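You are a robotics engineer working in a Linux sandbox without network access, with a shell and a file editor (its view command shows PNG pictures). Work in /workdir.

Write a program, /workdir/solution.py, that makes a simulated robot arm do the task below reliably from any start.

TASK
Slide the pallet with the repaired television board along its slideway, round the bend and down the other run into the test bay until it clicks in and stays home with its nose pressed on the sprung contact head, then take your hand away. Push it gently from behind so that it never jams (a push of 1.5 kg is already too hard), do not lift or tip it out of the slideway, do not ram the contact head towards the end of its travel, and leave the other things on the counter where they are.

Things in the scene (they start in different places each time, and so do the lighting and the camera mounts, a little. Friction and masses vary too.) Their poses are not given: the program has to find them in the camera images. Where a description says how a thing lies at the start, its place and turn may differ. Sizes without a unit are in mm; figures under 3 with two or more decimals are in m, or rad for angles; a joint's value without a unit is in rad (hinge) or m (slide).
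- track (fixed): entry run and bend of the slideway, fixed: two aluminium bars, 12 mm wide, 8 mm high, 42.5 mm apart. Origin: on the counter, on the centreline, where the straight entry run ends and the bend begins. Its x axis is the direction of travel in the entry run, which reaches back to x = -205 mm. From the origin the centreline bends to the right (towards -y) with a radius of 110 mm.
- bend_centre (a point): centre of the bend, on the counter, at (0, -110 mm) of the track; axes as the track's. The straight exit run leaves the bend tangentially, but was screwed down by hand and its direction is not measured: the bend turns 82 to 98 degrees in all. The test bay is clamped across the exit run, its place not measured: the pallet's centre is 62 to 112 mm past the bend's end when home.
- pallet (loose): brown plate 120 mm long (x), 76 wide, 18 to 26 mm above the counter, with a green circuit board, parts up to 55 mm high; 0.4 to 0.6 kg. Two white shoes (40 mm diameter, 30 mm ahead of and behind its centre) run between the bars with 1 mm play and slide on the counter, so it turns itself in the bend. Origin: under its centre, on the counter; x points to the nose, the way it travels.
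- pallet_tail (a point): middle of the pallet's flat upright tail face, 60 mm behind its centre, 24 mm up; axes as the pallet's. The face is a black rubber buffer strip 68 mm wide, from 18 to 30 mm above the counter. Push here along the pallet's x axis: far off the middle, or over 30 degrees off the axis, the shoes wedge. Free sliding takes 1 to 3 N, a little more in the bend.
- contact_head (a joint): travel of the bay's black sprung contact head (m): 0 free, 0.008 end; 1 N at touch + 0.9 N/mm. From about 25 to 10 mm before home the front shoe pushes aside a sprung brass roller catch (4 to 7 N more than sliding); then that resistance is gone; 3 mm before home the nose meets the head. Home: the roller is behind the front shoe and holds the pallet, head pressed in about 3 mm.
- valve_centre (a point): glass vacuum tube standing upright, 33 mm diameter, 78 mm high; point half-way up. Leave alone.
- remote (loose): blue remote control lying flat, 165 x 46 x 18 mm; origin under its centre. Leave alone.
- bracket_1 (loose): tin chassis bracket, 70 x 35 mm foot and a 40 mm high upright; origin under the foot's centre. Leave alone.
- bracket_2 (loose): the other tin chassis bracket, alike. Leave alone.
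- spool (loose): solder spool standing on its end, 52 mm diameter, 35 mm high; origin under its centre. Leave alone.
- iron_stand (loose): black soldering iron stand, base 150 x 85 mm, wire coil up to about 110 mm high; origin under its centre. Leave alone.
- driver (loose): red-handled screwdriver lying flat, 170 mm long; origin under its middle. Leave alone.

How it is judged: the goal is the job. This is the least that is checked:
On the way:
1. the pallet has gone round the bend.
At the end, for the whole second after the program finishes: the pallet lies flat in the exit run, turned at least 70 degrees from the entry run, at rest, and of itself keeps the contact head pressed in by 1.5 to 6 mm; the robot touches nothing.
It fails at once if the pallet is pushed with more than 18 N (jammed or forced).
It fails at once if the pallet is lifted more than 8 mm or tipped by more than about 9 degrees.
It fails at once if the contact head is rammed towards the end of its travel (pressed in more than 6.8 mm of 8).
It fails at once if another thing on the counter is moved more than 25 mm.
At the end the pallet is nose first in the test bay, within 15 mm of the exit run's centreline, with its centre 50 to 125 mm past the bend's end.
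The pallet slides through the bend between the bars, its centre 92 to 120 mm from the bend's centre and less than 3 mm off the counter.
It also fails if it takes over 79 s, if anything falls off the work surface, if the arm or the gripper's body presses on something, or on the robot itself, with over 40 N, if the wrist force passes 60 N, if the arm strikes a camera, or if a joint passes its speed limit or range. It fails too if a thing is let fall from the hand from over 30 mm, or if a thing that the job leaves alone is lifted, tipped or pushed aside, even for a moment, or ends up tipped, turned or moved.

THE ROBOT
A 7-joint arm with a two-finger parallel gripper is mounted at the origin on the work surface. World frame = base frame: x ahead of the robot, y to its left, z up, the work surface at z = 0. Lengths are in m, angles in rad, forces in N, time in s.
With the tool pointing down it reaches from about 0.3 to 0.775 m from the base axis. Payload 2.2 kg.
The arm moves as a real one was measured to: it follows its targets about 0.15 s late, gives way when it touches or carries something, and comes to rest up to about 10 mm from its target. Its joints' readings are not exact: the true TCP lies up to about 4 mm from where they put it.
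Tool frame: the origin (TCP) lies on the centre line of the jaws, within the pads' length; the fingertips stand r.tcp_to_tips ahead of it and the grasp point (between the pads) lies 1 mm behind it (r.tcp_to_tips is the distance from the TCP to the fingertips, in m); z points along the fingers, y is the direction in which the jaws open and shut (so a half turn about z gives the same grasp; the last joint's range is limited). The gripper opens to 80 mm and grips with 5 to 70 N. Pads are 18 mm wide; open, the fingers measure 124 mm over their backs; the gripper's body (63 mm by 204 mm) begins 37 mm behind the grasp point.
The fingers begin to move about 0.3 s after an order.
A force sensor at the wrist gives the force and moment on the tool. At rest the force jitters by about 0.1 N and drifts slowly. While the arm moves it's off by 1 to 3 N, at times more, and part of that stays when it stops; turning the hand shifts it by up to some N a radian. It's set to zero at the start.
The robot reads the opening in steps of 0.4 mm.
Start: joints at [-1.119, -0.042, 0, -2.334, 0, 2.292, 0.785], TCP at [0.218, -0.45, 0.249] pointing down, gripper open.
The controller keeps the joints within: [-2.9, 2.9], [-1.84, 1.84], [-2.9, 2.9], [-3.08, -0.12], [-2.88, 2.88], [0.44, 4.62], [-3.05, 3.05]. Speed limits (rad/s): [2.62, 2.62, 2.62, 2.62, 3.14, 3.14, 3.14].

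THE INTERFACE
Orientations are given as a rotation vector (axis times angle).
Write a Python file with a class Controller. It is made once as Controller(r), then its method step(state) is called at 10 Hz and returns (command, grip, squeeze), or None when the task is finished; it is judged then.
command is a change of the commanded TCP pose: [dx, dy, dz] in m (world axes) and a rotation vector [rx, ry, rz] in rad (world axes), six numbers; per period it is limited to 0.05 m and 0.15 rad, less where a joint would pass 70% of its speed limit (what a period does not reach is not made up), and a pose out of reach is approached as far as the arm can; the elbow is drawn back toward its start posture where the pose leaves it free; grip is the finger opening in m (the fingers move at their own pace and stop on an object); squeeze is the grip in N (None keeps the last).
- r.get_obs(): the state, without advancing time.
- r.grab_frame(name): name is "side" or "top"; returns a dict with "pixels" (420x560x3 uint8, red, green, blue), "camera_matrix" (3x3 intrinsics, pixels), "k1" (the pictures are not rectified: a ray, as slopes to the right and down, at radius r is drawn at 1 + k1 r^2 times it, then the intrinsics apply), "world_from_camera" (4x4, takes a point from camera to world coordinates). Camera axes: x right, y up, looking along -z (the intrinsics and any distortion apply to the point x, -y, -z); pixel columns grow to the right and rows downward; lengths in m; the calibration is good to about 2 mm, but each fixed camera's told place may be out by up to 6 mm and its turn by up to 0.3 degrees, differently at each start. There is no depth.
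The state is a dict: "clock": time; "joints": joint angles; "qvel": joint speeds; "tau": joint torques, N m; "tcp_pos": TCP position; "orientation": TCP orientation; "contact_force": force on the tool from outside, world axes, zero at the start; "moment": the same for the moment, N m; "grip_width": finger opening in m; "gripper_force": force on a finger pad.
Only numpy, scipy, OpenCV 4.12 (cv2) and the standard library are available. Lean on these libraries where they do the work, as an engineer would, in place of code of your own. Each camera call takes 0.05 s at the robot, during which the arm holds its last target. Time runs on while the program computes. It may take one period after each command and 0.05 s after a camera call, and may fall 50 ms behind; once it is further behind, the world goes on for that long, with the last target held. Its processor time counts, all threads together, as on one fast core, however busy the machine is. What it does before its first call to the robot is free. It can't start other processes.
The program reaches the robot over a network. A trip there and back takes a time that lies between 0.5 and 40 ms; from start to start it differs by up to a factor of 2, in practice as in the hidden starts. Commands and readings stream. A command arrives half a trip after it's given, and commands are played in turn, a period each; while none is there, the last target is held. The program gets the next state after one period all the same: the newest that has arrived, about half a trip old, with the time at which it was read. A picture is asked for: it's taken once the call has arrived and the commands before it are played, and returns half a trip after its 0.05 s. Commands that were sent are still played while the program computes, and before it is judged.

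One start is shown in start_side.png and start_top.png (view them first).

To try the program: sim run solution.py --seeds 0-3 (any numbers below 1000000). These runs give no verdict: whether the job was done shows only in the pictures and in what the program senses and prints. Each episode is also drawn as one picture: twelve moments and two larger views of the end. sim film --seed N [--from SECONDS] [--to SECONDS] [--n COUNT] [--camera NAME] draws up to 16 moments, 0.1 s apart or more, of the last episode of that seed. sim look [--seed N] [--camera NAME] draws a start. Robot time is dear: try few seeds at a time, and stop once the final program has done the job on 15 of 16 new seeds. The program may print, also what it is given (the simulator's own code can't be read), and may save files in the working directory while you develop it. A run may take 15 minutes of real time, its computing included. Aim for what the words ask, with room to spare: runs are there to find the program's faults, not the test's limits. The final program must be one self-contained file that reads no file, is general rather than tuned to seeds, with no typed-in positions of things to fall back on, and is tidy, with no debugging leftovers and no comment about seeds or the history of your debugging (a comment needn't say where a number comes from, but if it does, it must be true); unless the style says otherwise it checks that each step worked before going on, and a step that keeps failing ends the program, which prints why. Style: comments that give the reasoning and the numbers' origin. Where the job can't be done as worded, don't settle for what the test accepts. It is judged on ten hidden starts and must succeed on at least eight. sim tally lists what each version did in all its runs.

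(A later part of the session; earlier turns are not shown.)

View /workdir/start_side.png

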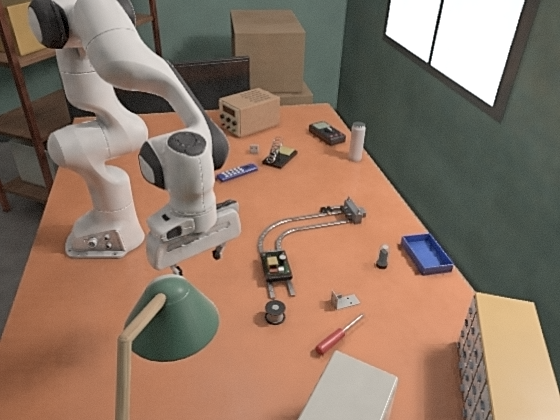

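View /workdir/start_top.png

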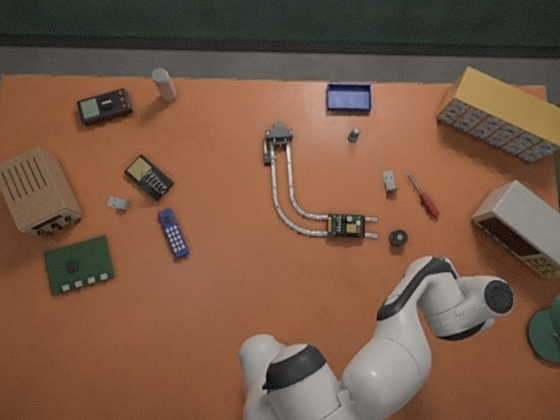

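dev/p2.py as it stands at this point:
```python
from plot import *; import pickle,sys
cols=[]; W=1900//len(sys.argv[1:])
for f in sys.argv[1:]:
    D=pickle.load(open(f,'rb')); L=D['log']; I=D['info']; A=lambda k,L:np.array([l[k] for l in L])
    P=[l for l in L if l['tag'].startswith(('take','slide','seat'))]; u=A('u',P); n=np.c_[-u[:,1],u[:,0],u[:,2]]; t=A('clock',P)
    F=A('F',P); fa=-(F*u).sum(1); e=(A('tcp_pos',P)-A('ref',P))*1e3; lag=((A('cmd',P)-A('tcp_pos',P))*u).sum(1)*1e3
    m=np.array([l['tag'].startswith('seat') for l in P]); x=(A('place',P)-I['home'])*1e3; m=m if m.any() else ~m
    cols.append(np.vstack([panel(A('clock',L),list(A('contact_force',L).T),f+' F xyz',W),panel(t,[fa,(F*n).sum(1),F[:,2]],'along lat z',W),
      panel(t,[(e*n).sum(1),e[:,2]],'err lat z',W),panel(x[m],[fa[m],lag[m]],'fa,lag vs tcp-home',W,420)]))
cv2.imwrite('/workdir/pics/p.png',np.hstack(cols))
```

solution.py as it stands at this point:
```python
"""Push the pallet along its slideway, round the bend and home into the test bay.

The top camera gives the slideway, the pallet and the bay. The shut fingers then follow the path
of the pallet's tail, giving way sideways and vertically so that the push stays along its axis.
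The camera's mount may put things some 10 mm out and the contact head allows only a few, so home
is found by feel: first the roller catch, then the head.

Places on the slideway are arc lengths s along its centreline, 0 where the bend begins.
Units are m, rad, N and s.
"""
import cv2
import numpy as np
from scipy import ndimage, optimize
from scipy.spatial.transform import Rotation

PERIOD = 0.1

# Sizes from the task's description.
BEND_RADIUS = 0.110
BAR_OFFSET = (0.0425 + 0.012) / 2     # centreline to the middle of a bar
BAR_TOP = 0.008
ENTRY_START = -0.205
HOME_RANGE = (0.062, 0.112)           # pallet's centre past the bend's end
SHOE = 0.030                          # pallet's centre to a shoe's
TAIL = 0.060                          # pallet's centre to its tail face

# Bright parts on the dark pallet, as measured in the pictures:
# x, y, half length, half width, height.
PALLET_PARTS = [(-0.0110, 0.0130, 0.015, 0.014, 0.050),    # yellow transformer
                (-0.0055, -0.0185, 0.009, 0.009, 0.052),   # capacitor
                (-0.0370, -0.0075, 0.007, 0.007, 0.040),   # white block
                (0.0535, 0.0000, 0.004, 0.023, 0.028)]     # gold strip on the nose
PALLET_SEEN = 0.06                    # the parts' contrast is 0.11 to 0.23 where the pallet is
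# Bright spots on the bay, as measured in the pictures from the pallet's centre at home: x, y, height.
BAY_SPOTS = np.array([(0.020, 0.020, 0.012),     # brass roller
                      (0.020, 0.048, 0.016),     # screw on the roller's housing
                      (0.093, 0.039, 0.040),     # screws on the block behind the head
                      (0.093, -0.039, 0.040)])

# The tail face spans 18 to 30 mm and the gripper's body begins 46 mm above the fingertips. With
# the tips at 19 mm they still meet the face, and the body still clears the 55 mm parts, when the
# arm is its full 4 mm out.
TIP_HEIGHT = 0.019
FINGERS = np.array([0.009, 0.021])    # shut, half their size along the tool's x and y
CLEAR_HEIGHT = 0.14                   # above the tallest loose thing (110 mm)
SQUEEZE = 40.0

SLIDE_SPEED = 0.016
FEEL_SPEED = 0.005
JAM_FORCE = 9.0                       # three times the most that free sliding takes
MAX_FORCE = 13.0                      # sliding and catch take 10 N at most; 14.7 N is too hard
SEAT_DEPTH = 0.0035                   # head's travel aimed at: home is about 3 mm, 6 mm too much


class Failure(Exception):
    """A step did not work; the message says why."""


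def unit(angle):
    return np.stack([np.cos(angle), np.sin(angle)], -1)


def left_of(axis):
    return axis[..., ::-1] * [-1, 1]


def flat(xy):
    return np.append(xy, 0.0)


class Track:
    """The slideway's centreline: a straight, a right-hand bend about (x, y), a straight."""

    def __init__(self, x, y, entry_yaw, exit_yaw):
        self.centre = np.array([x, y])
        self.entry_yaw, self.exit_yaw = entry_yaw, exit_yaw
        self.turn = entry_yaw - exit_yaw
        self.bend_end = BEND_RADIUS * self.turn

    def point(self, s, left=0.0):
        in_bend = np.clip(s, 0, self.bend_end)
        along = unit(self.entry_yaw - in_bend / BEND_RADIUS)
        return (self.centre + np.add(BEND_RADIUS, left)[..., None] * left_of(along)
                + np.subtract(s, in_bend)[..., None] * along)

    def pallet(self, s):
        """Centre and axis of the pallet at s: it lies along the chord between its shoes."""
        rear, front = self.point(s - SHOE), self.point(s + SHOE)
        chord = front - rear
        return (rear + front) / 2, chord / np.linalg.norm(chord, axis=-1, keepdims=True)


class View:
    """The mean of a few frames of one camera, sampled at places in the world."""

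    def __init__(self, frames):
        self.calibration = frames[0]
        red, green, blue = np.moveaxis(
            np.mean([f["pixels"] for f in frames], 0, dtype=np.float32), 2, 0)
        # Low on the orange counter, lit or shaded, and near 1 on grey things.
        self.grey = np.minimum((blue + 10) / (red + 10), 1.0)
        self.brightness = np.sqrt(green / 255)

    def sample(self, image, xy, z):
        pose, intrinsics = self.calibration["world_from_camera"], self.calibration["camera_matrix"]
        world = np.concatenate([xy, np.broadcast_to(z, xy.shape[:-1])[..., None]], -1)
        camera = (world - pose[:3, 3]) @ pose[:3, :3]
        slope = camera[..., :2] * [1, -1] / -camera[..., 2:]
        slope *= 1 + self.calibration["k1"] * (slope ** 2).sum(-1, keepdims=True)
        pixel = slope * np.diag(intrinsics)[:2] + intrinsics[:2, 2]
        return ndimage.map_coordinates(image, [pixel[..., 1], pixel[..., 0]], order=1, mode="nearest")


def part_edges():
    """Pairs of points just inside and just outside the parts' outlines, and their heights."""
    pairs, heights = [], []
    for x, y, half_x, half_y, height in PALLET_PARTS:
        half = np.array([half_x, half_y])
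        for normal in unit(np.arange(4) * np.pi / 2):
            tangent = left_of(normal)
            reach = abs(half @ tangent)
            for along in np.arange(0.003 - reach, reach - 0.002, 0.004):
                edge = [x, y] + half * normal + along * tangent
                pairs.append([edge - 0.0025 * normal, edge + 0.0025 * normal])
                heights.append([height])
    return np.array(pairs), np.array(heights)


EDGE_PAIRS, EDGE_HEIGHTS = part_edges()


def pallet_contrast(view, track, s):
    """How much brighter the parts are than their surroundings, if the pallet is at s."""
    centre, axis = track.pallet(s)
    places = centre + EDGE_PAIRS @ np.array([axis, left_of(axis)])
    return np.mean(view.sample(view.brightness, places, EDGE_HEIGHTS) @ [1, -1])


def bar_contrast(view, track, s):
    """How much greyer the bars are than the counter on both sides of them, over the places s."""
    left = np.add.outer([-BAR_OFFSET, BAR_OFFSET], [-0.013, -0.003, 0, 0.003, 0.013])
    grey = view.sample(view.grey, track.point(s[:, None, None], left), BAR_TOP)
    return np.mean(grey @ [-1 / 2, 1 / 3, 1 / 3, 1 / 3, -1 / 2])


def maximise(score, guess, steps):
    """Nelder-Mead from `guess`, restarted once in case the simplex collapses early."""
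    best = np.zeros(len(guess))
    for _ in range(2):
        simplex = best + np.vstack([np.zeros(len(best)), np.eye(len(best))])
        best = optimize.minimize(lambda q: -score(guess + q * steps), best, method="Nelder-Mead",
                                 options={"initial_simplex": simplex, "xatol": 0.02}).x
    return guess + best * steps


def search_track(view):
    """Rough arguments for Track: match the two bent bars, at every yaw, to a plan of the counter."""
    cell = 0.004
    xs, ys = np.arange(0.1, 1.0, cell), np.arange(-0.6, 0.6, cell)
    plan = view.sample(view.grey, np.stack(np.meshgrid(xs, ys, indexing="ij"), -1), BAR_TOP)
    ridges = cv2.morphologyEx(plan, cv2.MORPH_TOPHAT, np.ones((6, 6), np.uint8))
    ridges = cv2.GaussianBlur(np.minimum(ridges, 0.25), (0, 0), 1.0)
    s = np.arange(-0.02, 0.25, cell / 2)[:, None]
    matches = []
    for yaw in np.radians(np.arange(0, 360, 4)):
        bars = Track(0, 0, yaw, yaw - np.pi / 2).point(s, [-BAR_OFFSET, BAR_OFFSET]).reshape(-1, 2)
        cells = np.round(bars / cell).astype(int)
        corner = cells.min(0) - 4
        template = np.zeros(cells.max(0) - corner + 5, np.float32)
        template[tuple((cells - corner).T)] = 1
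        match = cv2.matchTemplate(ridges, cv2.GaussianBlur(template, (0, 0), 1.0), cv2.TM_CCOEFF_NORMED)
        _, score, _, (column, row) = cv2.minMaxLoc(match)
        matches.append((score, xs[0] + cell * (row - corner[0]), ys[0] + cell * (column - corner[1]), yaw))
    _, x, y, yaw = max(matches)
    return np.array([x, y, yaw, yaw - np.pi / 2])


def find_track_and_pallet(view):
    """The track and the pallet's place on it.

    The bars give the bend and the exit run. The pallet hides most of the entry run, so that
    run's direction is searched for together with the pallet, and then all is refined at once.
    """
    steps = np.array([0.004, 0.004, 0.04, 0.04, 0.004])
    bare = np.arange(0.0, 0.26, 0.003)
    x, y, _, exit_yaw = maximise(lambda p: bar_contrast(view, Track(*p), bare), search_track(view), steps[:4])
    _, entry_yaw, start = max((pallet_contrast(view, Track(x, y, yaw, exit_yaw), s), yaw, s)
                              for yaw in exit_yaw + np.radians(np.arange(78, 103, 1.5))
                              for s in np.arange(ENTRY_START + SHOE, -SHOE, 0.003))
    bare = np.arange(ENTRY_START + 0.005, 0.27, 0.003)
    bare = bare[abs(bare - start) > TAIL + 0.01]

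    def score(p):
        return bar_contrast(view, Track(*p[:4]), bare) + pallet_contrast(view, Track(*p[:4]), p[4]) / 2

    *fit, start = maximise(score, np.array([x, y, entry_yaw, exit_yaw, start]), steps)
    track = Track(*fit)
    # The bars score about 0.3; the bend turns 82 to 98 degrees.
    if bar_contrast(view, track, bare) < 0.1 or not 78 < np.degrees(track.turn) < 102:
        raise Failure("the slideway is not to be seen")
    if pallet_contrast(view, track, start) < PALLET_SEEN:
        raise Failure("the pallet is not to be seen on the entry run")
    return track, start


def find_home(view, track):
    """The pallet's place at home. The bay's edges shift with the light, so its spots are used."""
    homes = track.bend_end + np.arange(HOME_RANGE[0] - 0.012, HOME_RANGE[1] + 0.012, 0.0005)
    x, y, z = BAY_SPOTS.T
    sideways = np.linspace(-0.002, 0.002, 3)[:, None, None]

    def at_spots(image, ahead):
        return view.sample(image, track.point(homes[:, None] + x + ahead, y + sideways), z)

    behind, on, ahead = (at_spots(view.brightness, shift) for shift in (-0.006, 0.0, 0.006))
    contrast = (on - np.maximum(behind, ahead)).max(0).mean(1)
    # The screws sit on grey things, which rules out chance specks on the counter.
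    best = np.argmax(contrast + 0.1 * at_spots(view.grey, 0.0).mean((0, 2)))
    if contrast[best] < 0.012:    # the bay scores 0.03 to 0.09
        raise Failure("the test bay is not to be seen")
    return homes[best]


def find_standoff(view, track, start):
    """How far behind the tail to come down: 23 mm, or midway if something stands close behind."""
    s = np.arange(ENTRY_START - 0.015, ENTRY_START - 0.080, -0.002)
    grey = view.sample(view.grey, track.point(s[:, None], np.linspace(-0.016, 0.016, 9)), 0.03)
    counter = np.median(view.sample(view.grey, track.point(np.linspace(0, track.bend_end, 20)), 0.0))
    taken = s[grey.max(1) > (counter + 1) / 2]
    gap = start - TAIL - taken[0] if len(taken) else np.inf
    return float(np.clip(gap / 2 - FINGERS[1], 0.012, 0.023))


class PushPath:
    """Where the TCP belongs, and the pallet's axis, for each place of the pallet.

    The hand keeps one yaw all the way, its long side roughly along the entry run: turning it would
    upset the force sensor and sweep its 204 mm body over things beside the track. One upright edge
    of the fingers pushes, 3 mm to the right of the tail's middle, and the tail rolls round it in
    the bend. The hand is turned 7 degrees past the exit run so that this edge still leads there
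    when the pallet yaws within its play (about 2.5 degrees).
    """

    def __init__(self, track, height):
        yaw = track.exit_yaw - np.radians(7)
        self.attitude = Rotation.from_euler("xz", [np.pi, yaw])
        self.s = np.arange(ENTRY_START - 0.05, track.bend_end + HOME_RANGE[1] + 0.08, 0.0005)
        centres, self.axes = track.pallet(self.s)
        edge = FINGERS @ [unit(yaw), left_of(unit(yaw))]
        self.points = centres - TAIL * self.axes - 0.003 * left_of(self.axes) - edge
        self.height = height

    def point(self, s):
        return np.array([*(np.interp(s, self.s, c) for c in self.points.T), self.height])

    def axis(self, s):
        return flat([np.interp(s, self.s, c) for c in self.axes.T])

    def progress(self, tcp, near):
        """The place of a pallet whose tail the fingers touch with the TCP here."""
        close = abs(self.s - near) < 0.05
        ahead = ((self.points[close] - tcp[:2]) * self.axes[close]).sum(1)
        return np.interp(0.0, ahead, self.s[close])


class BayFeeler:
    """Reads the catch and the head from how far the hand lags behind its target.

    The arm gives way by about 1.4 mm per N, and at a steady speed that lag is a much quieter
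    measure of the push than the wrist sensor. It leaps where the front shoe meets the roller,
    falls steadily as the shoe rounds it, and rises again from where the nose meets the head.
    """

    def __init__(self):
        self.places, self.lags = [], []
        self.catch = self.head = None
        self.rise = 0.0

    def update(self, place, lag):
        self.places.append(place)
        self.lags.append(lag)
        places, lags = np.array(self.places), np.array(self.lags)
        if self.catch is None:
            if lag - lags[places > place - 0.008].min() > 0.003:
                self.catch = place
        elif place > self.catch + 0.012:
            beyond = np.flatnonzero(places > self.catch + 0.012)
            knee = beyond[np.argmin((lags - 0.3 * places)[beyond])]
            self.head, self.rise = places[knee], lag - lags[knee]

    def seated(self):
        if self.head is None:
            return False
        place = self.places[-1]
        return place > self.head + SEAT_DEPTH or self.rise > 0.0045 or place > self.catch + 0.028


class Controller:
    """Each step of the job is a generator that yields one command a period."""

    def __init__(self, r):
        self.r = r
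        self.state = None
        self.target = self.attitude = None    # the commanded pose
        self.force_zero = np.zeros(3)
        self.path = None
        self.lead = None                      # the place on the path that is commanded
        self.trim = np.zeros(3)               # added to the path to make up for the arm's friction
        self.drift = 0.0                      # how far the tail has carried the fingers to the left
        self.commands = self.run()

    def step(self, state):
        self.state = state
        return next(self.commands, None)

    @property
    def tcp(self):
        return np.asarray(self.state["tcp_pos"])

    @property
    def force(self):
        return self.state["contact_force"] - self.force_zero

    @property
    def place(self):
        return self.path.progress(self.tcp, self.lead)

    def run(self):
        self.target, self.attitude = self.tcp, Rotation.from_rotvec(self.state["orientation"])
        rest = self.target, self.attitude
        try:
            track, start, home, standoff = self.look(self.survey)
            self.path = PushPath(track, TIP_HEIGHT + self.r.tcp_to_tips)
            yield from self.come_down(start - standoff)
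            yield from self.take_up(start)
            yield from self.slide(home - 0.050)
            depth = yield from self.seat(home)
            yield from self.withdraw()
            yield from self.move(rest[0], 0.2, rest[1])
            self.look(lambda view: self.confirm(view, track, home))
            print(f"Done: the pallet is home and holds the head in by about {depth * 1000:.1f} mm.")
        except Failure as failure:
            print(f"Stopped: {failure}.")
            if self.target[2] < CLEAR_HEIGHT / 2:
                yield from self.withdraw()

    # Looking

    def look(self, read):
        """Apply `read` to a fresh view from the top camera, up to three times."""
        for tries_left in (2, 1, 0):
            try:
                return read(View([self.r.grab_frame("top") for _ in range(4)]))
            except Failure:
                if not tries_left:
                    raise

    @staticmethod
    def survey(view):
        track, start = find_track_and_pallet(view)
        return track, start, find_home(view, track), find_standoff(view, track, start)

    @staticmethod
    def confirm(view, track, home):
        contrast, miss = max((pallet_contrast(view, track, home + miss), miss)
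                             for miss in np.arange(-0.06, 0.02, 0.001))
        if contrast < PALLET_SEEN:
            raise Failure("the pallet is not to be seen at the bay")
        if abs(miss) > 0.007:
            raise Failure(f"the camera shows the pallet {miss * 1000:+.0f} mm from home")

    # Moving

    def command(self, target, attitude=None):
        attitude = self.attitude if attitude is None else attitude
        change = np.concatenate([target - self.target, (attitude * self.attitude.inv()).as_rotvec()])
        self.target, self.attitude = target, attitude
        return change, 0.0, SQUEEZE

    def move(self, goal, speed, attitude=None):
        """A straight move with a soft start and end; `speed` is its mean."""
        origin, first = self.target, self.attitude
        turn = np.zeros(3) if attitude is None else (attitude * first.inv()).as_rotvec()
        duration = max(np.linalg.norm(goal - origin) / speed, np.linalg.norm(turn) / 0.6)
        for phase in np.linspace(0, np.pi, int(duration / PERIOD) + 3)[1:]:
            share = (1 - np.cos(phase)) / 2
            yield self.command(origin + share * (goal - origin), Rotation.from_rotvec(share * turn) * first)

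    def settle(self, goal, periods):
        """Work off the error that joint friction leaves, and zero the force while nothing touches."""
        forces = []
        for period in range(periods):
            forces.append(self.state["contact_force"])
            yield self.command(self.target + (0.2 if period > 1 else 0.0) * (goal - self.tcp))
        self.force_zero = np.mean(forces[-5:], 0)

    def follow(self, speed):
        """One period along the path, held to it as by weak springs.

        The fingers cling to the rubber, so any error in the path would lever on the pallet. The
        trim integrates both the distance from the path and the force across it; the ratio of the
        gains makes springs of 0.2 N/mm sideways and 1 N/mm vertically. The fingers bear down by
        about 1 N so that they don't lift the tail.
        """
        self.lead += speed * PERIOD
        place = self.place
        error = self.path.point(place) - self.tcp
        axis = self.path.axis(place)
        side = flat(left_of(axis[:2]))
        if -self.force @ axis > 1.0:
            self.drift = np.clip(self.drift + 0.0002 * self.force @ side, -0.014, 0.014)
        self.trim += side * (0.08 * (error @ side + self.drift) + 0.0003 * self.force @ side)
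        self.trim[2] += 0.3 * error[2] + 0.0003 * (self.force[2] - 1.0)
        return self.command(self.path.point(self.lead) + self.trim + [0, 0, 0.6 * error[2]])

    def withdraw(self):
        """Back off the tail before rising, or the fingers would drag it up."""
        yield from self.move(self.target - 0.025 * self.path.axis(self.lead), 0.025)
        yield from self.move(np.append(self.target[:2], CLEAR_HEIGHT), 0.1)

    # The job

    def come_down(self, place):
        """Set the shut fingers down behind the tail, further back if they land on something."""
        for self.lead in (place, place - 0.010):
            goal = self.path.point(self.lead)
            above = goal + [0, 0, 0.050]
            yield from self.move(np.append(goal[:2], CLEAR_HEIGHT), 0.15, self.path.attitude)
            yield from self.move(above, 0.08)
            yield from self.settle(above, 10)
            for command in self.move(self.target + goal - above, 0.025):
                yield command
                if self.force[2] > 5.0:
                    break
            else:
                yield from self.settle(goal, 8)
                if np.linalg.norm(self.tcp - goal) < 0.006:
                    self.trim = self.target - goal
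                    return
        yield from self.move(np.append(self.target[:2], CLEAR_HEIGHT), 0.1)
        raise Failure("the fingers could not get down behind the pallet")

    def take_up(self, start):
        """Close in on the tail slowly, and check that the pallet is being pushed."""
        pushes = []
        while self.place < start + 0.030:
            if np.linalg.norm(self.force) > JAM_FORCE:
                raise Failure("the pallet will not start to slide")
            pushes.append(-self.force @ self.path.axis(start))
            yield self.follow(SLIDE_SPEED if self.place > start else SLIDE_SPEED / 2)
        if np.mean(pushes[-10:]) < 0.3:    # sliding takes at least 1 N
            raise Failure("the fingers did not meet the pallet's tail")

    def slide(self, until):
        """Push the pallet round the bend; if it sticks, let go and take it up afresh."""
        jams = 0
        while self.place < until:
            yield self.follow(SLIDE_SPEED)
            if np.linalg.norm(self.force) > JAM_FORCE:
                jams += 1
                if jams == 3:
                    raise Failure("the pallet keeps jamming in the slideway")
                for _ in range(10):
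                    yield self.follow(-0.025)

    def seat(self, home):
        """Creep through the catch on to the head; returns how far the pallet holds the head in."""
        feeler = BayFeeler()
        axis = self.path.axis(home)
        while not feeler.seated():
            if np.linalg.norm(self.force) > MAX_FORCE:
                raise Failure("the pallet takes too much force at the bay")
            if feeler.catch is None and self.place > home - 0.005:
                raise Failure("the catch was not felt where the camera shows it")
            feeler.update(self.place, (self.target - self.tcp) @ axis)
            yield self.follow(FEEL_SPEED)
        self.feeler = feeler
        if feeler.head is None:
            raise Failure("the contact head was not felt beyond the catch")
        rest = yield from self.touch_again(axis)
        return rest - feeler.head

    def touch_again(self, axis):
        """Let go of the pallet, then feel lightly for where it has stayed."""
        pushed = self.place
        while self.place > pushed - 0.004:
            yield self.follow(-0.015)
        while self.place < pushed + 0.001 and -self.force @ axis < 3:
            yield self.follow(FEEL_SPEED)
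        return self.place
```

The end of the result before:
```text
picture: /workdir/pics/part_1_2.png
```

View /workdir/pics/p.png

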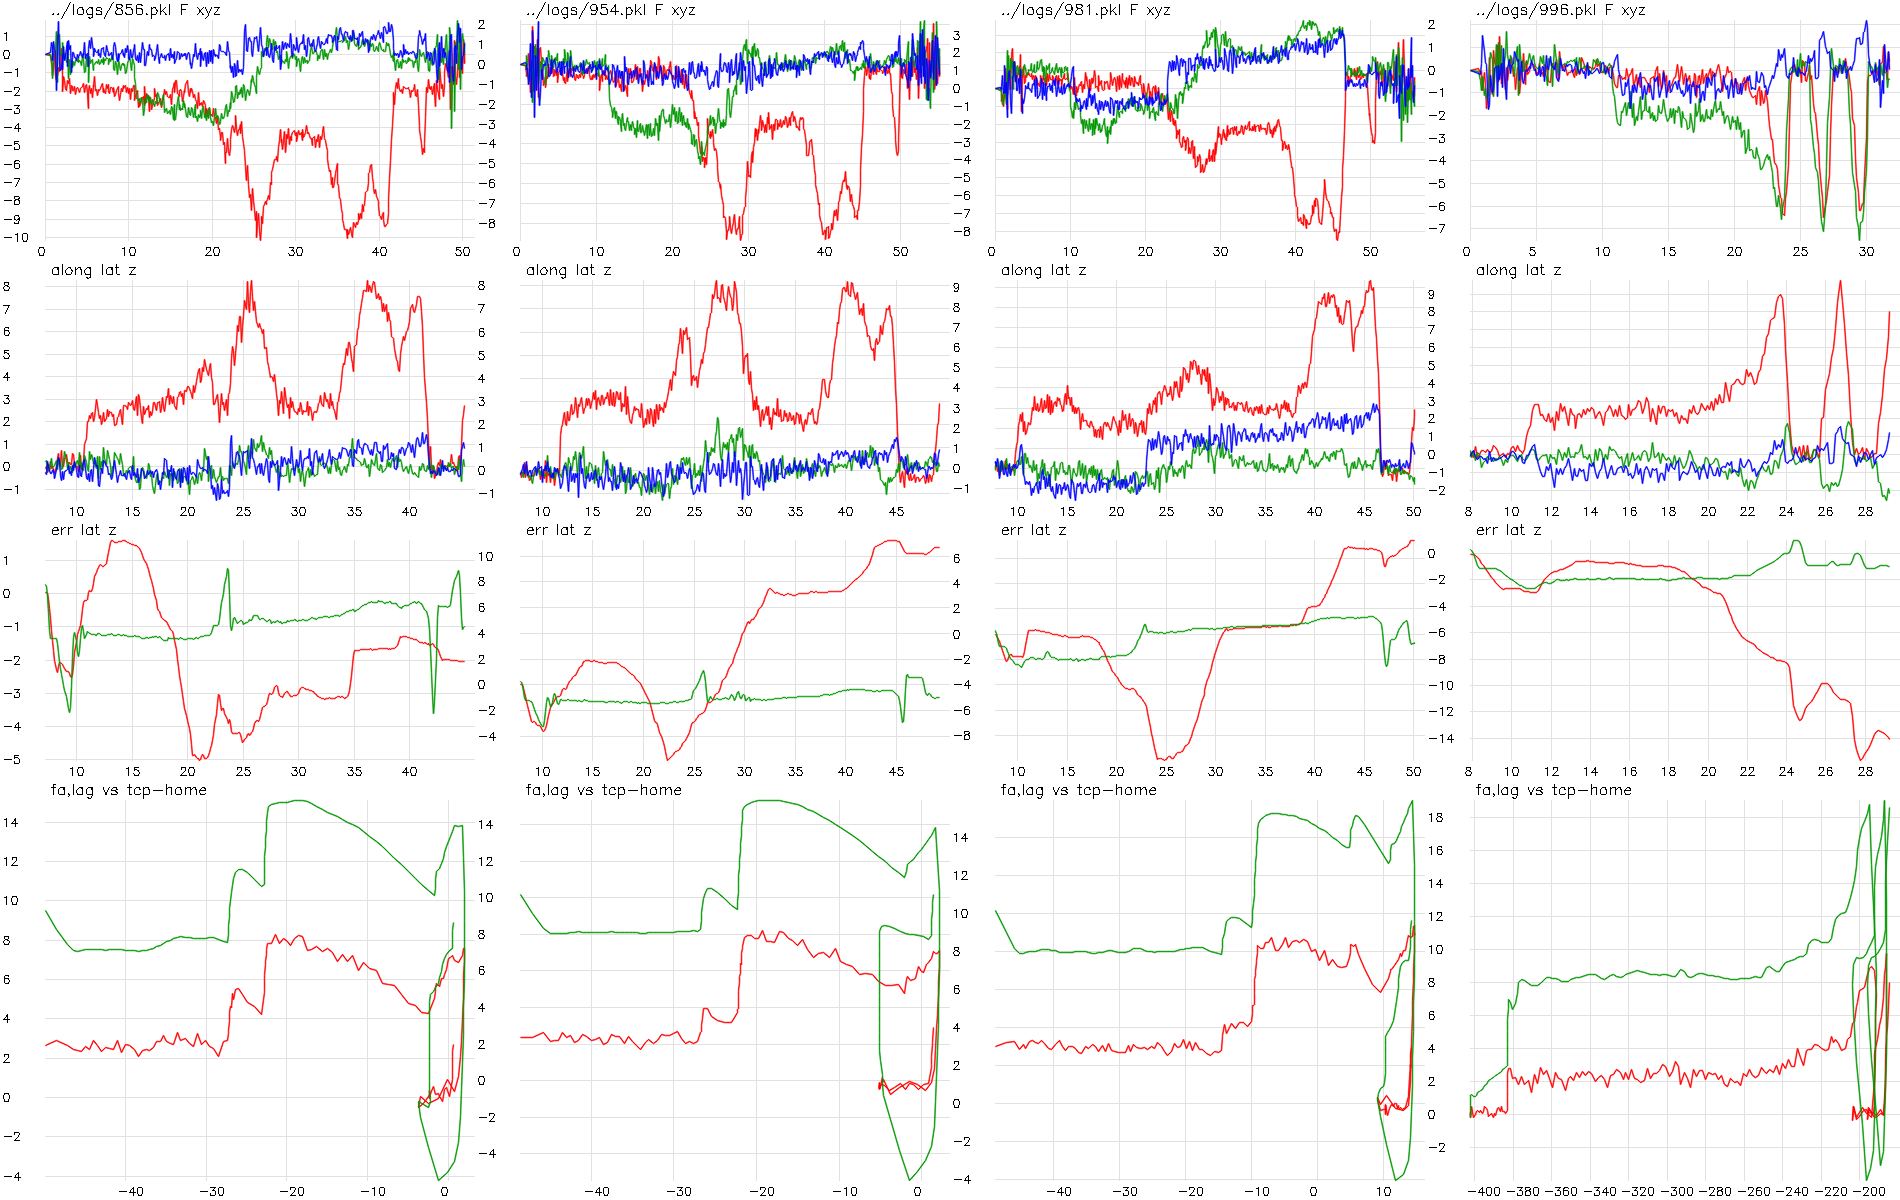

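```bash
cd /workdir/dev; cat > q2.py <<'E'
import pickle,sys,numpy as np
from scipy.spatial.transform import Rotation as R
np.set_printoptions(precision=1,suppress=True,linewidth=150)
for f in sys.argv[1:]:
    D=pickle.load(open(f,'rb')); I=D['info']; L=D['log']; P=[l for l in L if l['tag'].startswith(('take','slide','seat'))]
    A=lambda k,L:np.array([l[k] for l in L])
    F0=A('contact_force',P[:8]).mean(0); M0=A('moment',P[:8]).mean(0)
    k=next(i for i,l in enumerate(P) if -l['F']@l['u']>1.2)
    print(f,np.degrees(I['track'][2:]),'touch %.1f'%((P[k]['place']-I['start'])*1e3))
    for i in range(30,len(P)-50,20):
        Q=P[i:i+20]; u=Q[10]['u']; B=np.array([u,[-u[1],u[0],0],[0,0,1]])
        F=B@(A('contact_force',Q).mean(0)-F0); M=B@(A('moment',Q).mean(0)-M0)*1e3
        Rm=R.from_rotvec(Q[10]['orientation']).as_matrix()
        print('  s %4.0f'%(Q[10]['place']*1e3),'F',F,'M',M,'left %.1f  z %.1f'%(-M[2]/F[0],M[1]/F[0]),'tilt',np.degrees(B@Rm[:,2])[:2],'rel yaw %.1f'%np.degrees(np.arctan2(*(B@Rm[:,0])[1::-1])),'e %.1f'%((Q[10]['tcp_pos']-Q[10]['ref'])@B[1]*1e3))
E
python3 q2.py ../logs/*.pkl ../old/856.pkl
```

```text
../logs/856.pkl [79.2 86.7] touch 0.6
  s  -93 F [-1.6  0.1 -0.1] M [ 24.7 286.   12.7] left 8.0  z -180.7 tilt [0.5 0.9] rel yaw -92.7 e 0.1
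  s  -61 F [-2.3  0.2 -0.1] M [ 13.8 453.5   8.5] left 3.7  z -197.7 tilt [0.5 1. ] rel yaw -92.7 e 1.6
  s  -30 F [-2.7 -0.4 -0.2] M [-67.1 508.6   0.6] left 0.2  z -188.6 tilt [0.4 0.9] rel yaw -92.7 e 1.5
  s    2 F [-2.7 -0.6 -0.2] M [-128.   523.6  -11.2] left -4.2  z -194.8 tilt [0.3 0.9] rel yaw -88.3 e -0.2
  s   34 F [-3.1 -0.6 -0.2] M [-134.9  587.5   -7.5] left -2.4  z -186.8 tilt [-0.1  1.2] rel yaw -74.9 e -2.2
  s   67 F [-3.9 -0.4  0.1] M [-80.9 779.9  16. ] left 4.1  z -200.0 tilt [-0.6  1.2] rel yaw -58.1 e -5.0
  s   99 F [-3.1 -0.5 -0.6] M [-111.5  622.9   20.6] left 6.6  z -198.8 tilt [-0.9  0.8] rel yaw -41.2 e -3.5
  s  128 F [-6.6  0.4  0.6] M [ 161.  1348.5   72.7] left 11.0  z -204.5 tilt [-0.4  0.1] rel yaw -25.9 e -4.4
  s  165 F [-4.9  0.4  0.1] M [ 163.4 1022.    69.1] left 14.1  z -208.3 tilt [ 0.1 -0. ] rel yaw -10.0 e -3.3
  s  201 F [-2.6 -0.3  0.2] M [-33.2 565.4  31.1] left 11.9  z -217.3 tilt [ 0.6 -0. ] rel yaw -5.9 e -3.0
  s  215 F [-2.5 -0.3  0.5] M [-29.7 536.3  28.9] left 11.6  z -215.4 tilt [ 0.5 -0. ] rel yaw -5.9 e -2.9
  s  224 F [-3.  -0.1  0.6] M [ 27.6 659.7  39.4] left 13.3  z -222.8 tilt [ 0.4 -0.1] rel yaw -6.0 e -3.2
  s  231 F [-5.9  0.2  0.9] M [ 102.2 1244.8   79.2] left 13.5  z -211.5 tilt [ 0. -0.] rel yaw -5.8 e -1.7
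  s  238 F [-7.5 -0.   0.9] M [  71.3 1548.5   96.1] left 12.9  z -207.8 tilt [-0.5 -0.1] rel yaw -5.8 e -1.7
  s  252 F [-5.5  0.1  0.8] M [  33.4 1153.9   71.7] left 13.0  z -208.3 tilt [ 0.2 -0.1] rel yaw -5.8 e -1.3
../logs/954.pkl [92.  95.1] touch 4.2
  s -114 F [-1.   0.1 -0.3] M [ 39.3 261.3  15.4] left 15.3  z -258.7 tilt [0.6 0.9] rel yaw -101.2 e -0.9
  s  -84 F [-2.8  0.4 -0.3] M [ 98.6 598.   34. ] left 12.0  z -210.8 tilt [0.4 1. ] rel yaw -101.1 e 1.4
  s  -52 F [-3.1  0.2 -0.3] M [ 46.  658.5  32.6] left 10.4  z -209.7 tilt [0.4 1. ] rel yaw -101.1 e 1.7
  s  -21 F [-3.  -0.2 -0.4] M [ -5.1 663.5  29.2] left 9.8  z -222.5 tilt [0.3 1. ] rel yaw -100.8 e 1.5
  s   12 F [-2.5 -0.4 -0.5] M [-48.7 525.4  21.2] left 8.6  z -212.4 tilt [0.1 1.1] rel yaw -93.4 e -0.1
  s   45 F [-2.8 -0.7 -0.3] M [-140.   625.    -3.6] left -1.3  z -220.6 tilt [-0.3  1.2] rel yaw -78.0 e -4.0
  s   75 F [-5.2  0.1 -0.2] M [  25.  1131.5   29.4] left 5.7  z -219.2 tilt [-0.9  1.2] rel yaw -62.1 e -4.8
  s  106 F [-5.1  0.3 -0.5] M [  52.1 1123.2   43.5] left 8.6  z -221.2 tilt [-0.9  0.6] rel yaw -45.9 e -2.2
  s  137 F [-7.7  1.1 -0. ] M [ 246.4 1654.2   87.6] left 11.4  z -215.3 tilt [-0.5  0.1] rel yaw -29.6 e 0.3
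  s  173 F [-5.9  0.9 -0.2] M [ 187.2 1270.1   81.5] left 13.9  z -216.3 tilt [-0.2 -0.1] rel yaw -12.7 e 4.0
  s  209 F [-2.6  0.1 -0.3] M [-17.5 619.3  38.7] left 14.7  z -234.6 tilt [ 0.5 -0.1] rel yaw -6.0 e 6.2
  s  238 F [-2.5 -0.1 -0. ] M [-26.2 566.8  35.7] left 14.3  z -226.5 tilt [ 0.5 -0.2] rel yaw -6.2 e 7.0
  s  248 F [-2.4  0.   0. ] M [-30.4 548.1  30.6] left 13.0  z -232.4 tilt [ 0.5 -0.3] rel yaw -6.3 e 7.1
  s  255 F [-3.3  0.   0.3] M [-23.4 763.7  41.6] left 12.7  z -233.5 tilt [ 0.2 -0.4] rel yaw -6.4 e 7.2
  s  261 F [-7.2  0.2  0.6] M [  33.  1518.9   79.6] left 11.0  z -210.4 tilt [-0.5 -0.6] rel yaw -6.5 e 7.3
  s  272 F [-6.6  0.6  0.4] M [ 105.6 1402.2   77.6] left 11.8  z -212.6 tilt [-0.3 -0.6] rel yaw -6.5 e 8.9
  s  283 F [-6.3 -0.3  0.7] M [ -83.4 1332.4   64.8] left 10.3  z -212.7 tilt [-0.3 -0.6] rel yaw -6.4 e 11.1
../logs/981.pkl [82.5 95.7] touch -9.3
  s  -93 F [-2.7  0.  -0.9] M [ 33.2 552.4  25.6] left 9.6  z -208.2 tilt [0.4 1.1] rel yaw -101.7 e 0.3
  s  -61 F [-3.1 -0.2 -1.1] M [-18.6 640.9  23.7] left 7.5  z -204.3 tilt [0.3 1.2] rel yaw -101.7 e -0.0
  s  -30 F [-3.  -0.2 -1.1] M [-35.6 613.7  22.6] left 7.5  z -203.5 tilt [0.2 1.2] rel yaw -101.7 e -0.3
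  s    3 F [-2.  -0.3 -1. ] M [-20.2 423.7  12.4] left 6.3  z -216.0 tilt [0.  1.3] rel yaw -96.9 e -0.4
  s   36 F [-2.1 -0.5 -0.9] M [-82.5 417.2  -8.5] left -4.0  z -195.5 tilt [-0.4  1.3] rel yaw -83.1 e -3.0
  s   67 F [-2.1 -0.8 -0.9] M [-128.2  427.8   -5.7] left -2.6  z -199.2 tilt [-0.8  1. ] rel yaw -66.7 e -4.3
  s  100 F [-2.9 -0.5  0.7] M [-32.7 621.9   7.7] left 2.6  z -211.5 tilt [-0.3  0.2] rel yaw -49.5 e -8.5
  s  136 F [-3.8 -0.1  1.1] M [ 14.  848.8  29.3] left 7.6  z -221.5 tilt [ 0.4 -0. ] rel yaw -30.9 e -9.8
  s  168 F [-4.8  0.5  1.3] M [ 148.4 1040.1   62. ] left 12.9  z -216.9 tilt [ 0.1 -0. ] rel yaw -14.9 e -7.5
  s  203 F [-3.9  0.8  1.2] M [200.1 868.9  60.5] left 15.4  z -221.4 tilt [0.4 0.1] rel yaw -6.3 e -2.3
  s  235 F [-3.2  0.6  1.4] M [155.6 687.7  42.4] left 13.3  z -215.0 tilt [ 0.6 -0.2] rel yaw -6.4 e 0.4
  s  246 F [-2.9  0.3  1.5] M [ 97.4 622.8  34. ] left 11.7  z -213.8 tilt [ 0.6 -0.3] rel yaw -6.8 e 0.5
  s  256 F [-2.8  0.1  1.5] M [ 89.4 617.8  33.6] left 11.8  z -217.7 tilt [ 0.6 -0.3] rel yaw -7.1 e 0.6
  s  266 F [-3.1  0.2  1.7] M [ 75.3 682.4  37. ] left 11.8  z -217.4 tilt [ 0.6 -0.3] rel yaw -7.4 e 0.7
  s  273 F [-5.9  0.4  2.1] M [ 144.6 1230.5   65.1] left 11.0  z -208.1 tilt [ 0.2 -0.5] rel yaw -7.3 e 2.2
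  s  279 F [-8.2  0.7  2.1] M [ 198.2 1724.7   84. ] left 10.3  z -210.6 tilt [-0.3 -0.7] rel yaw -7.2 e 4.1
  s  289 F [-7.3  0.2  2.2] M [ 121.  1543.1   71.8] left 9.8  z -210.4 tilt [-0.2 -0.7] rel yaw -7.2 e 6.8
  s  297 F [-7.4  0.3  2.5] M [ 158.  1557.3   69. ] left 9.4  z -211.6 tilt [-0.5 -0.8] rel yaw -7.1 e 6.7
../logs/996.pkl [80.9 97.6] touch -3.5
  s -114 F [-2.1  0.1 -0.6] M [ 27.2 431.4  22.6] left 10.6  z -202.9 tilt [0.3 1.2] rel yaw -103.5 e -1.6
  s  -82 F [-2.1  0.1 -0.8] M [ 24.8 478.6  24.9] left 11.7  z -224.2 tilt [0.2 1.2] rel yaw -103.5 e -0.6
  s  -51 F [-2.4  0.1 -0.9] M [-14.8 501.7  23.4] left 9.8  z -210.5 tilt [0.1 1.2] rel yaw -103.6 e -0.8
  s  -19 F [-2.2 -0.1 -0.8] M [-12.  473.3  22.8] left 10.1  z -210.6 tilt [0.  1.3] rel yaw -103.0 e -1.0
  s   13 F [-2.5 -0.3 -0.8] M [-71.4 531.   19.2] left 7.5  z -208.4 tilt [-0.3  1.3] rel yaw -95.5 e -2.6
  s   45 F [-4.1 -1.1 -0.6] M [-212.   791.1  -11.9] left -2.9  z -191.5 tilt [-0.8  1.2] rel yaw -80.2 e -6.5
  s   70 F [-4.9 -0.2  0.1] M [-10.5 976.5   4.4] left 0.9  z -201.1 tilt [-0.9  0.6] rel yaw -67.5 e -8.2
../old/856.pkl [79.1 86.7] touch -11.0
  s  -66 F [-2.4 -0.5 -0.8] M [-84.3 419.9  -9.5] left -4.0  z -174.5 tilt [0.5 0.9] rel yaw -89.0 e -2.7
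  s  -34 F [-2.3 -0.6 -0.7] M [-99.  443.1 -11.2] left -4.9  z -195.6 tilt [0.4 1. ] rel yaw -89.0 e -3.0
  s   -3 F [-2.9 -0.6 -0.7] M [-94.  545.5 -12.9] left -4.4  z -188.4 tilt [0.3 1. ] rel yaw -85.8 e -1.9
  s   29 F [-3.2 -0.6 -0.7] M [-109.   624.5   -5.9] left -1.9  z -197.3 tilt [-0.1  1.2] rel yaw -73.7 e -2.2
  s   63 F [-3.2 -1.4 -0.6] M [-263.5  638.6   -1.6] left -0.5  z -199.1 tilt [-0.5  1.2] rel yaw -56.5 e -5.1
  s   95 F [-3.  -1.7 -0.3] M [-327.2  608.8    4. ] left 1.3  z -205.9 tilt [-0.8  0.7] rel yaw -39.7 e -6.0
  s  127 F [-3.7 -1.9  1.6] M [-350.2  766.6   11.9] left 3.2  z -204.6 tilt [-0. -0.] rel yaw -22.7 e -8.9
  s  163 F [-3.3 -2.5  1.1] M [-439.7  718.7   15.6] left 4.7  z -216.9 tilt [ 0.5 -0.1] rel yaw -7.0 e -12.1
  s  194 F [-3.9 -2.4  1.3] M [-441.4  845.5   18.2] left 4.7  z -219.5 tilt [ 0.2 -0.1] rel yaw -2.3 e -12.0
  s  209 F [-3.8 -2.5  1.2] M [-467.6  828.7    7.4] left 1.9  z -217.7 tilt [ 0.3 -0.1] rel yaw -2.3 e -12.0
  s  217 F [-3.8 -2.4  1.3] M [-460.2  820.1    5. ] left 1.3  z -216.7 tilt [ 0.3 -0.1] rel yaw -2.3 e -12.0
  s  225 F [-3.8 -2.4  1.4] M [-468.5  834.5    5. ] left 1.3  z -220.7 tilt [ 0.3 -0.1] rel yaw -2.3 e -11.9
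  s  229 F [-6.1 -2.4  1.5] M [-445.9 1302.8  -57.5] left -9.4  z -212.9 tilt [-0.1 -0.1] rel yaw -2.5 e -11.8
  s  235 F [-7.3 -2.4  1.5] M [-425.3 1556.9  -71.6] left -9.9  z -214.2 tilt [-0.4 -0.1] rel yaw -2.5 e -11.8
  s  245 F [-6.1 -2.4  1.3] M [-450.5 1280.2  -73.9] left -12.2  z -211.6 tilt [-0.1 -0.1] rel yaw -2.5 e -11.7
  s  252 F [-6.5 -2.4  1.6] M [-461.9 1382.8  -62.3] left -9.6  z -212.1 tilt [-0.3 -0.1] rel yaw -2.5 e -11.7
  s  244 F [ 0.  -0.2  0. ] M [ 8.9 19.4 -2.5] left 63.6  z 501.5 tilt [-1.1 -0.1] rel yaw -2.2 e -4.7
```

```bash
cd /workdir; python3 - <<'E'
s=open('solution.py').read()
def between(a,b,new):
    global s
    i=s.index(a); j=s.index(b,i) if b else len(s); s=s[:i]+new+s[j:]
def rep(a,b):
    global s
    assert s.count(a)==1,a; s=s.replace(a,b)
rep("FINGERS = np.array([0.009, 0.021])    # shut, half their size along the tool's x and y\n",
"""# Half the size of the shut fingers where they meet the tail, along the tool's x (the pads' width)
# and y (from the wrist moment while pushing).
FINGERS = np.array([0.009, 0.014])
""")
rep("come down: 23 mm","come down: 27 mm"); rep("0.012, 0.023))","0.015, 0.027))")
rep("SEAT_DEPTH = 0.0035 ","SEAT_DEPTH = 0.0038 ")
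between('class PushPath','    def point(self, s):','''class PushPath:
    """Where the hand belongs, and the pallet's axis, for each place of the pallet.

    One upright edge of the shut fingers pushes, and the tail rolls round it in the bend. The hand
    starts with its long side along the entry run and turns only enough to keep that edge leading
    by 6 degrees on both runs (the pallet's play is 2.5). Turning with the pallet would upset the
    force sensor and sweep the 204 mm body over things beside the track.

    The edge is set 5 mm left of the tail's middle. In a right-hand bend a push right of the middle
    drives the shoes against bars that slope against them and soon wedges; one left of it doesn't.
    """

    def __init__(self, track, height):
        self.s = np.arange(ENTRY_START - 0.05, track.bend_end + HOME_RANGE[1] + 0.08, 0.0005)
        self.yaws = np.interp(self.s, [0, track.bend_end],
                              [track.entry_yaw - np.radians(84), track.exit_yaw - np.radians(6)])
        centres, self.axes = track.pallet(self.s)
        edges = FINGERS[0] * unit(self.yaws) + FINGERS[1] * left_of(unit(self.yaws))
        self.points = centres - TAIL * self.axes + 0.005 * left_of(self.axes) - edges
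        self.height = height

    def attitude(self, s):
        return Rotation.from_euler("xz", [np.pi, np.interp(s, self.s, self.yaws)])

''')
rep("self.path.attitude)","self.path.attitude(place))")
between('    def __init__(self):\n        self.places','class Controller','''    def __init__(self):
        self.places, self.lags = [], []
        self.catch = None     # the pallet's place when the roller stopped it
        self.head = None      # and when the nose met the head
        self.free_lag = None
        self.seated = False

    def update(self, place, lag):
        self.places.append(place)
        self.lags.append(lag)
        places, lags = np.array(self.places), np.array(self.lags)
        if self.catch is None:
            # The catch takes at least 4 N, or over 4 mm of lag.
            self.free_lag = lags[places > place - 0.008].min()
            if lag - self.free_lag > 0.003:
                self.catch = place
        elif place < self.catch + 0.012:
            # A smaller leap may come up to 5 mm early, as the roller takes up the shoe's play.
            extra = np.where(places >= self.catch, lags - self.free_lag, 0.0)
            self.catch = places[np.argmax(extra > 0.8 * extra.max())]
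        else:
            # On the head the lag grows by about 0.7 mm per mm. Less 0.3 mm per mm, it is least
            # where that climb began, or here if it has not yet; a passing bump drops out again.
            beyond = np.flatnonzero(places >= self.catch + 0.012)
            knee = beyond[np.argmin((lags - 0.3 * places)[beyond])]
            self.head = places[knee]
            # The head comes 20 to 24 mm after the catch, which bounds the stop on both sides.
            stop = np.clip(self.head + SEAT_DEPTH, self.catch + 0.0225, self.catch + 0.0275)
            self.seated = place > stop or (place > self.catch + 0.020 and lag - lags[knee] > 0.005)


''')
between('    def follow(self, speed)','    def withdraw','''    def follow(self, speed):
        """One period along the path, giving way across it.

        The fingers cling to the rubber, so any error in the path would lever on the pallet. The
        trim therefore integrates the force across the path as well as the distance from it.
        Vertically the gains' ratio makes a spring of 1 N/mm, set to bear down by 1 N so that the
        tail isn't lifted. Sideways the fingers may drift with the tail as far as the camera can be
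        out, and lean 6 degrees to the left, which keeps each shoe on one side of its play.
        """
        self.lead += speed * PERIOD
        place = self.place
        error = self.path.point(place) - self.tcp
        axis = self.path.axis(place)
        side = flat(left_of(axis[:2]))
        push = -self.force @ axis
        if push > 1.0:
            across = self.force @ side + 0.1 * push
            self.drift = np.clip(self.drift + 0.0002 * across, -0.014, 0.014)
            self.trim += 0.0003 * across * side
        self.trim += 0.08 * (error @ side + self.drift) * side
        self.trim[2] += 0.3 * error[2] + 0.0003 * (self.force[2] - 1.0)
        return self.command(self.path.point(self.lead) + self.trim + [0, 0, 0.6 * error[2]],
                            self.path.attitude(self.lead))

''')
rep('''if it sticks, let go and take it up afresh."""''','''if it sticks, let go and take it up further left."""''')
rep("""                    yield self.follow(-0.025)
""","""                    yield self.follow(-0.025)
                self.drift += 0.008
                for _ in range(15):
                    yield self.follow(0.0)
""")
between('    def seat(self, home)',None,'''    def press(self):
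        """One period of creeping into the bay."""
        if np.linalg.norm(self.force) > MAX_FORCE:
            raise Failure("the pallet takes too much force at the bay")
        return self.follow(FEEL_SPEED)

    def find_head(self, home):
        """Creep through the catch and on to the head; returns the place where the nose met it."""
        feeler = BayFeeler()
        while not feeler.seated:
            if feeler.catch is None and self.place > home - 0.002:
                raise Failure("the catch was not felt where the camera shows it")
            yield self.press()
            feeler.update(self.place, (self.target - self.tcp) @ self.path.axis(home))
        if self.place - feeler.head < 0.001:
            raise Failure("the contact head was not felt beyond the catch")
        return feeler.head

    def feel_rest(self):
        """Let go of the pallet, then touch it too lightly to move it; returns where it has stayed."""
        pushed = self.place
        while self.place > pushed - 0.004:
            yield self.follow(-0.015)
        while self.place < pushed + 0.0005 and -self.force @ self.path.axis(pushed) < 2.0:
            yield self.follow(FEEL_SPEED)
        return self.place

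    def seat(self, home):
        """Push the pallet home; returns how far it holds the head in by itself."""
        head = yield from self.find_head(home)
        depth = (yield from self.feel_rest()) - head
        if depth < MIN_DEPTH:
            while self.place < head + SEAT_DEPTH + 0.0007:
                yield self.press()
            depth = (yield from self.feel_rest()) - head
        if depth < MIN_DEPTH:
            raise Failure("the pallet springs back off the contact head")
        return depth
''')
rep("\n\n\nclass Failure","\nMIN_DEPTH = 0.002                     # the least that the pallet must hold it in by itself\n\n\nclass Failure")
open('solution.py','w').write(s)
E
mkdir old2; mv logs/* old2/; cat solution.py dev/tail.py > dev/t.py; sim run dev/t.py --seeds 0-3 | grep -v drawn; cd dev; python3 p2.py ../logs/*.pkl
```

View /workdir/pics/p.png

```text
seed 0: ran (53.67 s, 0.27 s of it while the program computed)
  peaks (forces smoothed over 0.04 s; joint_speed as a share of its limit): {'wrist_N': 11.22, 'joint_speed': 0.16}
  printed:
    Done: the pallet is home and holds the head in by about 3.0 mm.
    seen-home 2.0 contrast 0.22
    log 856
seed 1: ran (46.48 s, 0.3 s of it while the program computed)
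  peaks (forces smoothed over 0.04 s; joint_speed as a share of its limit): {'wrist_N': 13.21, 'joint_speed': 0.13}
  printed:
    Stopped: the pallet takes too much force at the bay.
    log 981
seed 2: ran (56.09 s, 0.24 s of it while the program computed)
  peaks (forces smoothed over 0.04 s; joint_speed as a share of its limit): {'wrist_N': 12.61, 'joint_speed': 0.17}
  printed:
    Done: the pallet is home and holds the head in by about 3.6 mm.
    seen-home 2.0 contrast 0.23
    log 996
seed 3: ran (58.5 s, 0.25 s of it while the program computed)
  peaks (forces smoothed over 0.04 s; joint_speed as a share of its limit): {'wrist_N': 12.21, 'joint_speed': 0.16}
  printed:
    Done: the pallet is home and holds the head in by about 3.3 mm.
    seen-home 0.4 contrast 0.21
    log 954
4 run
```

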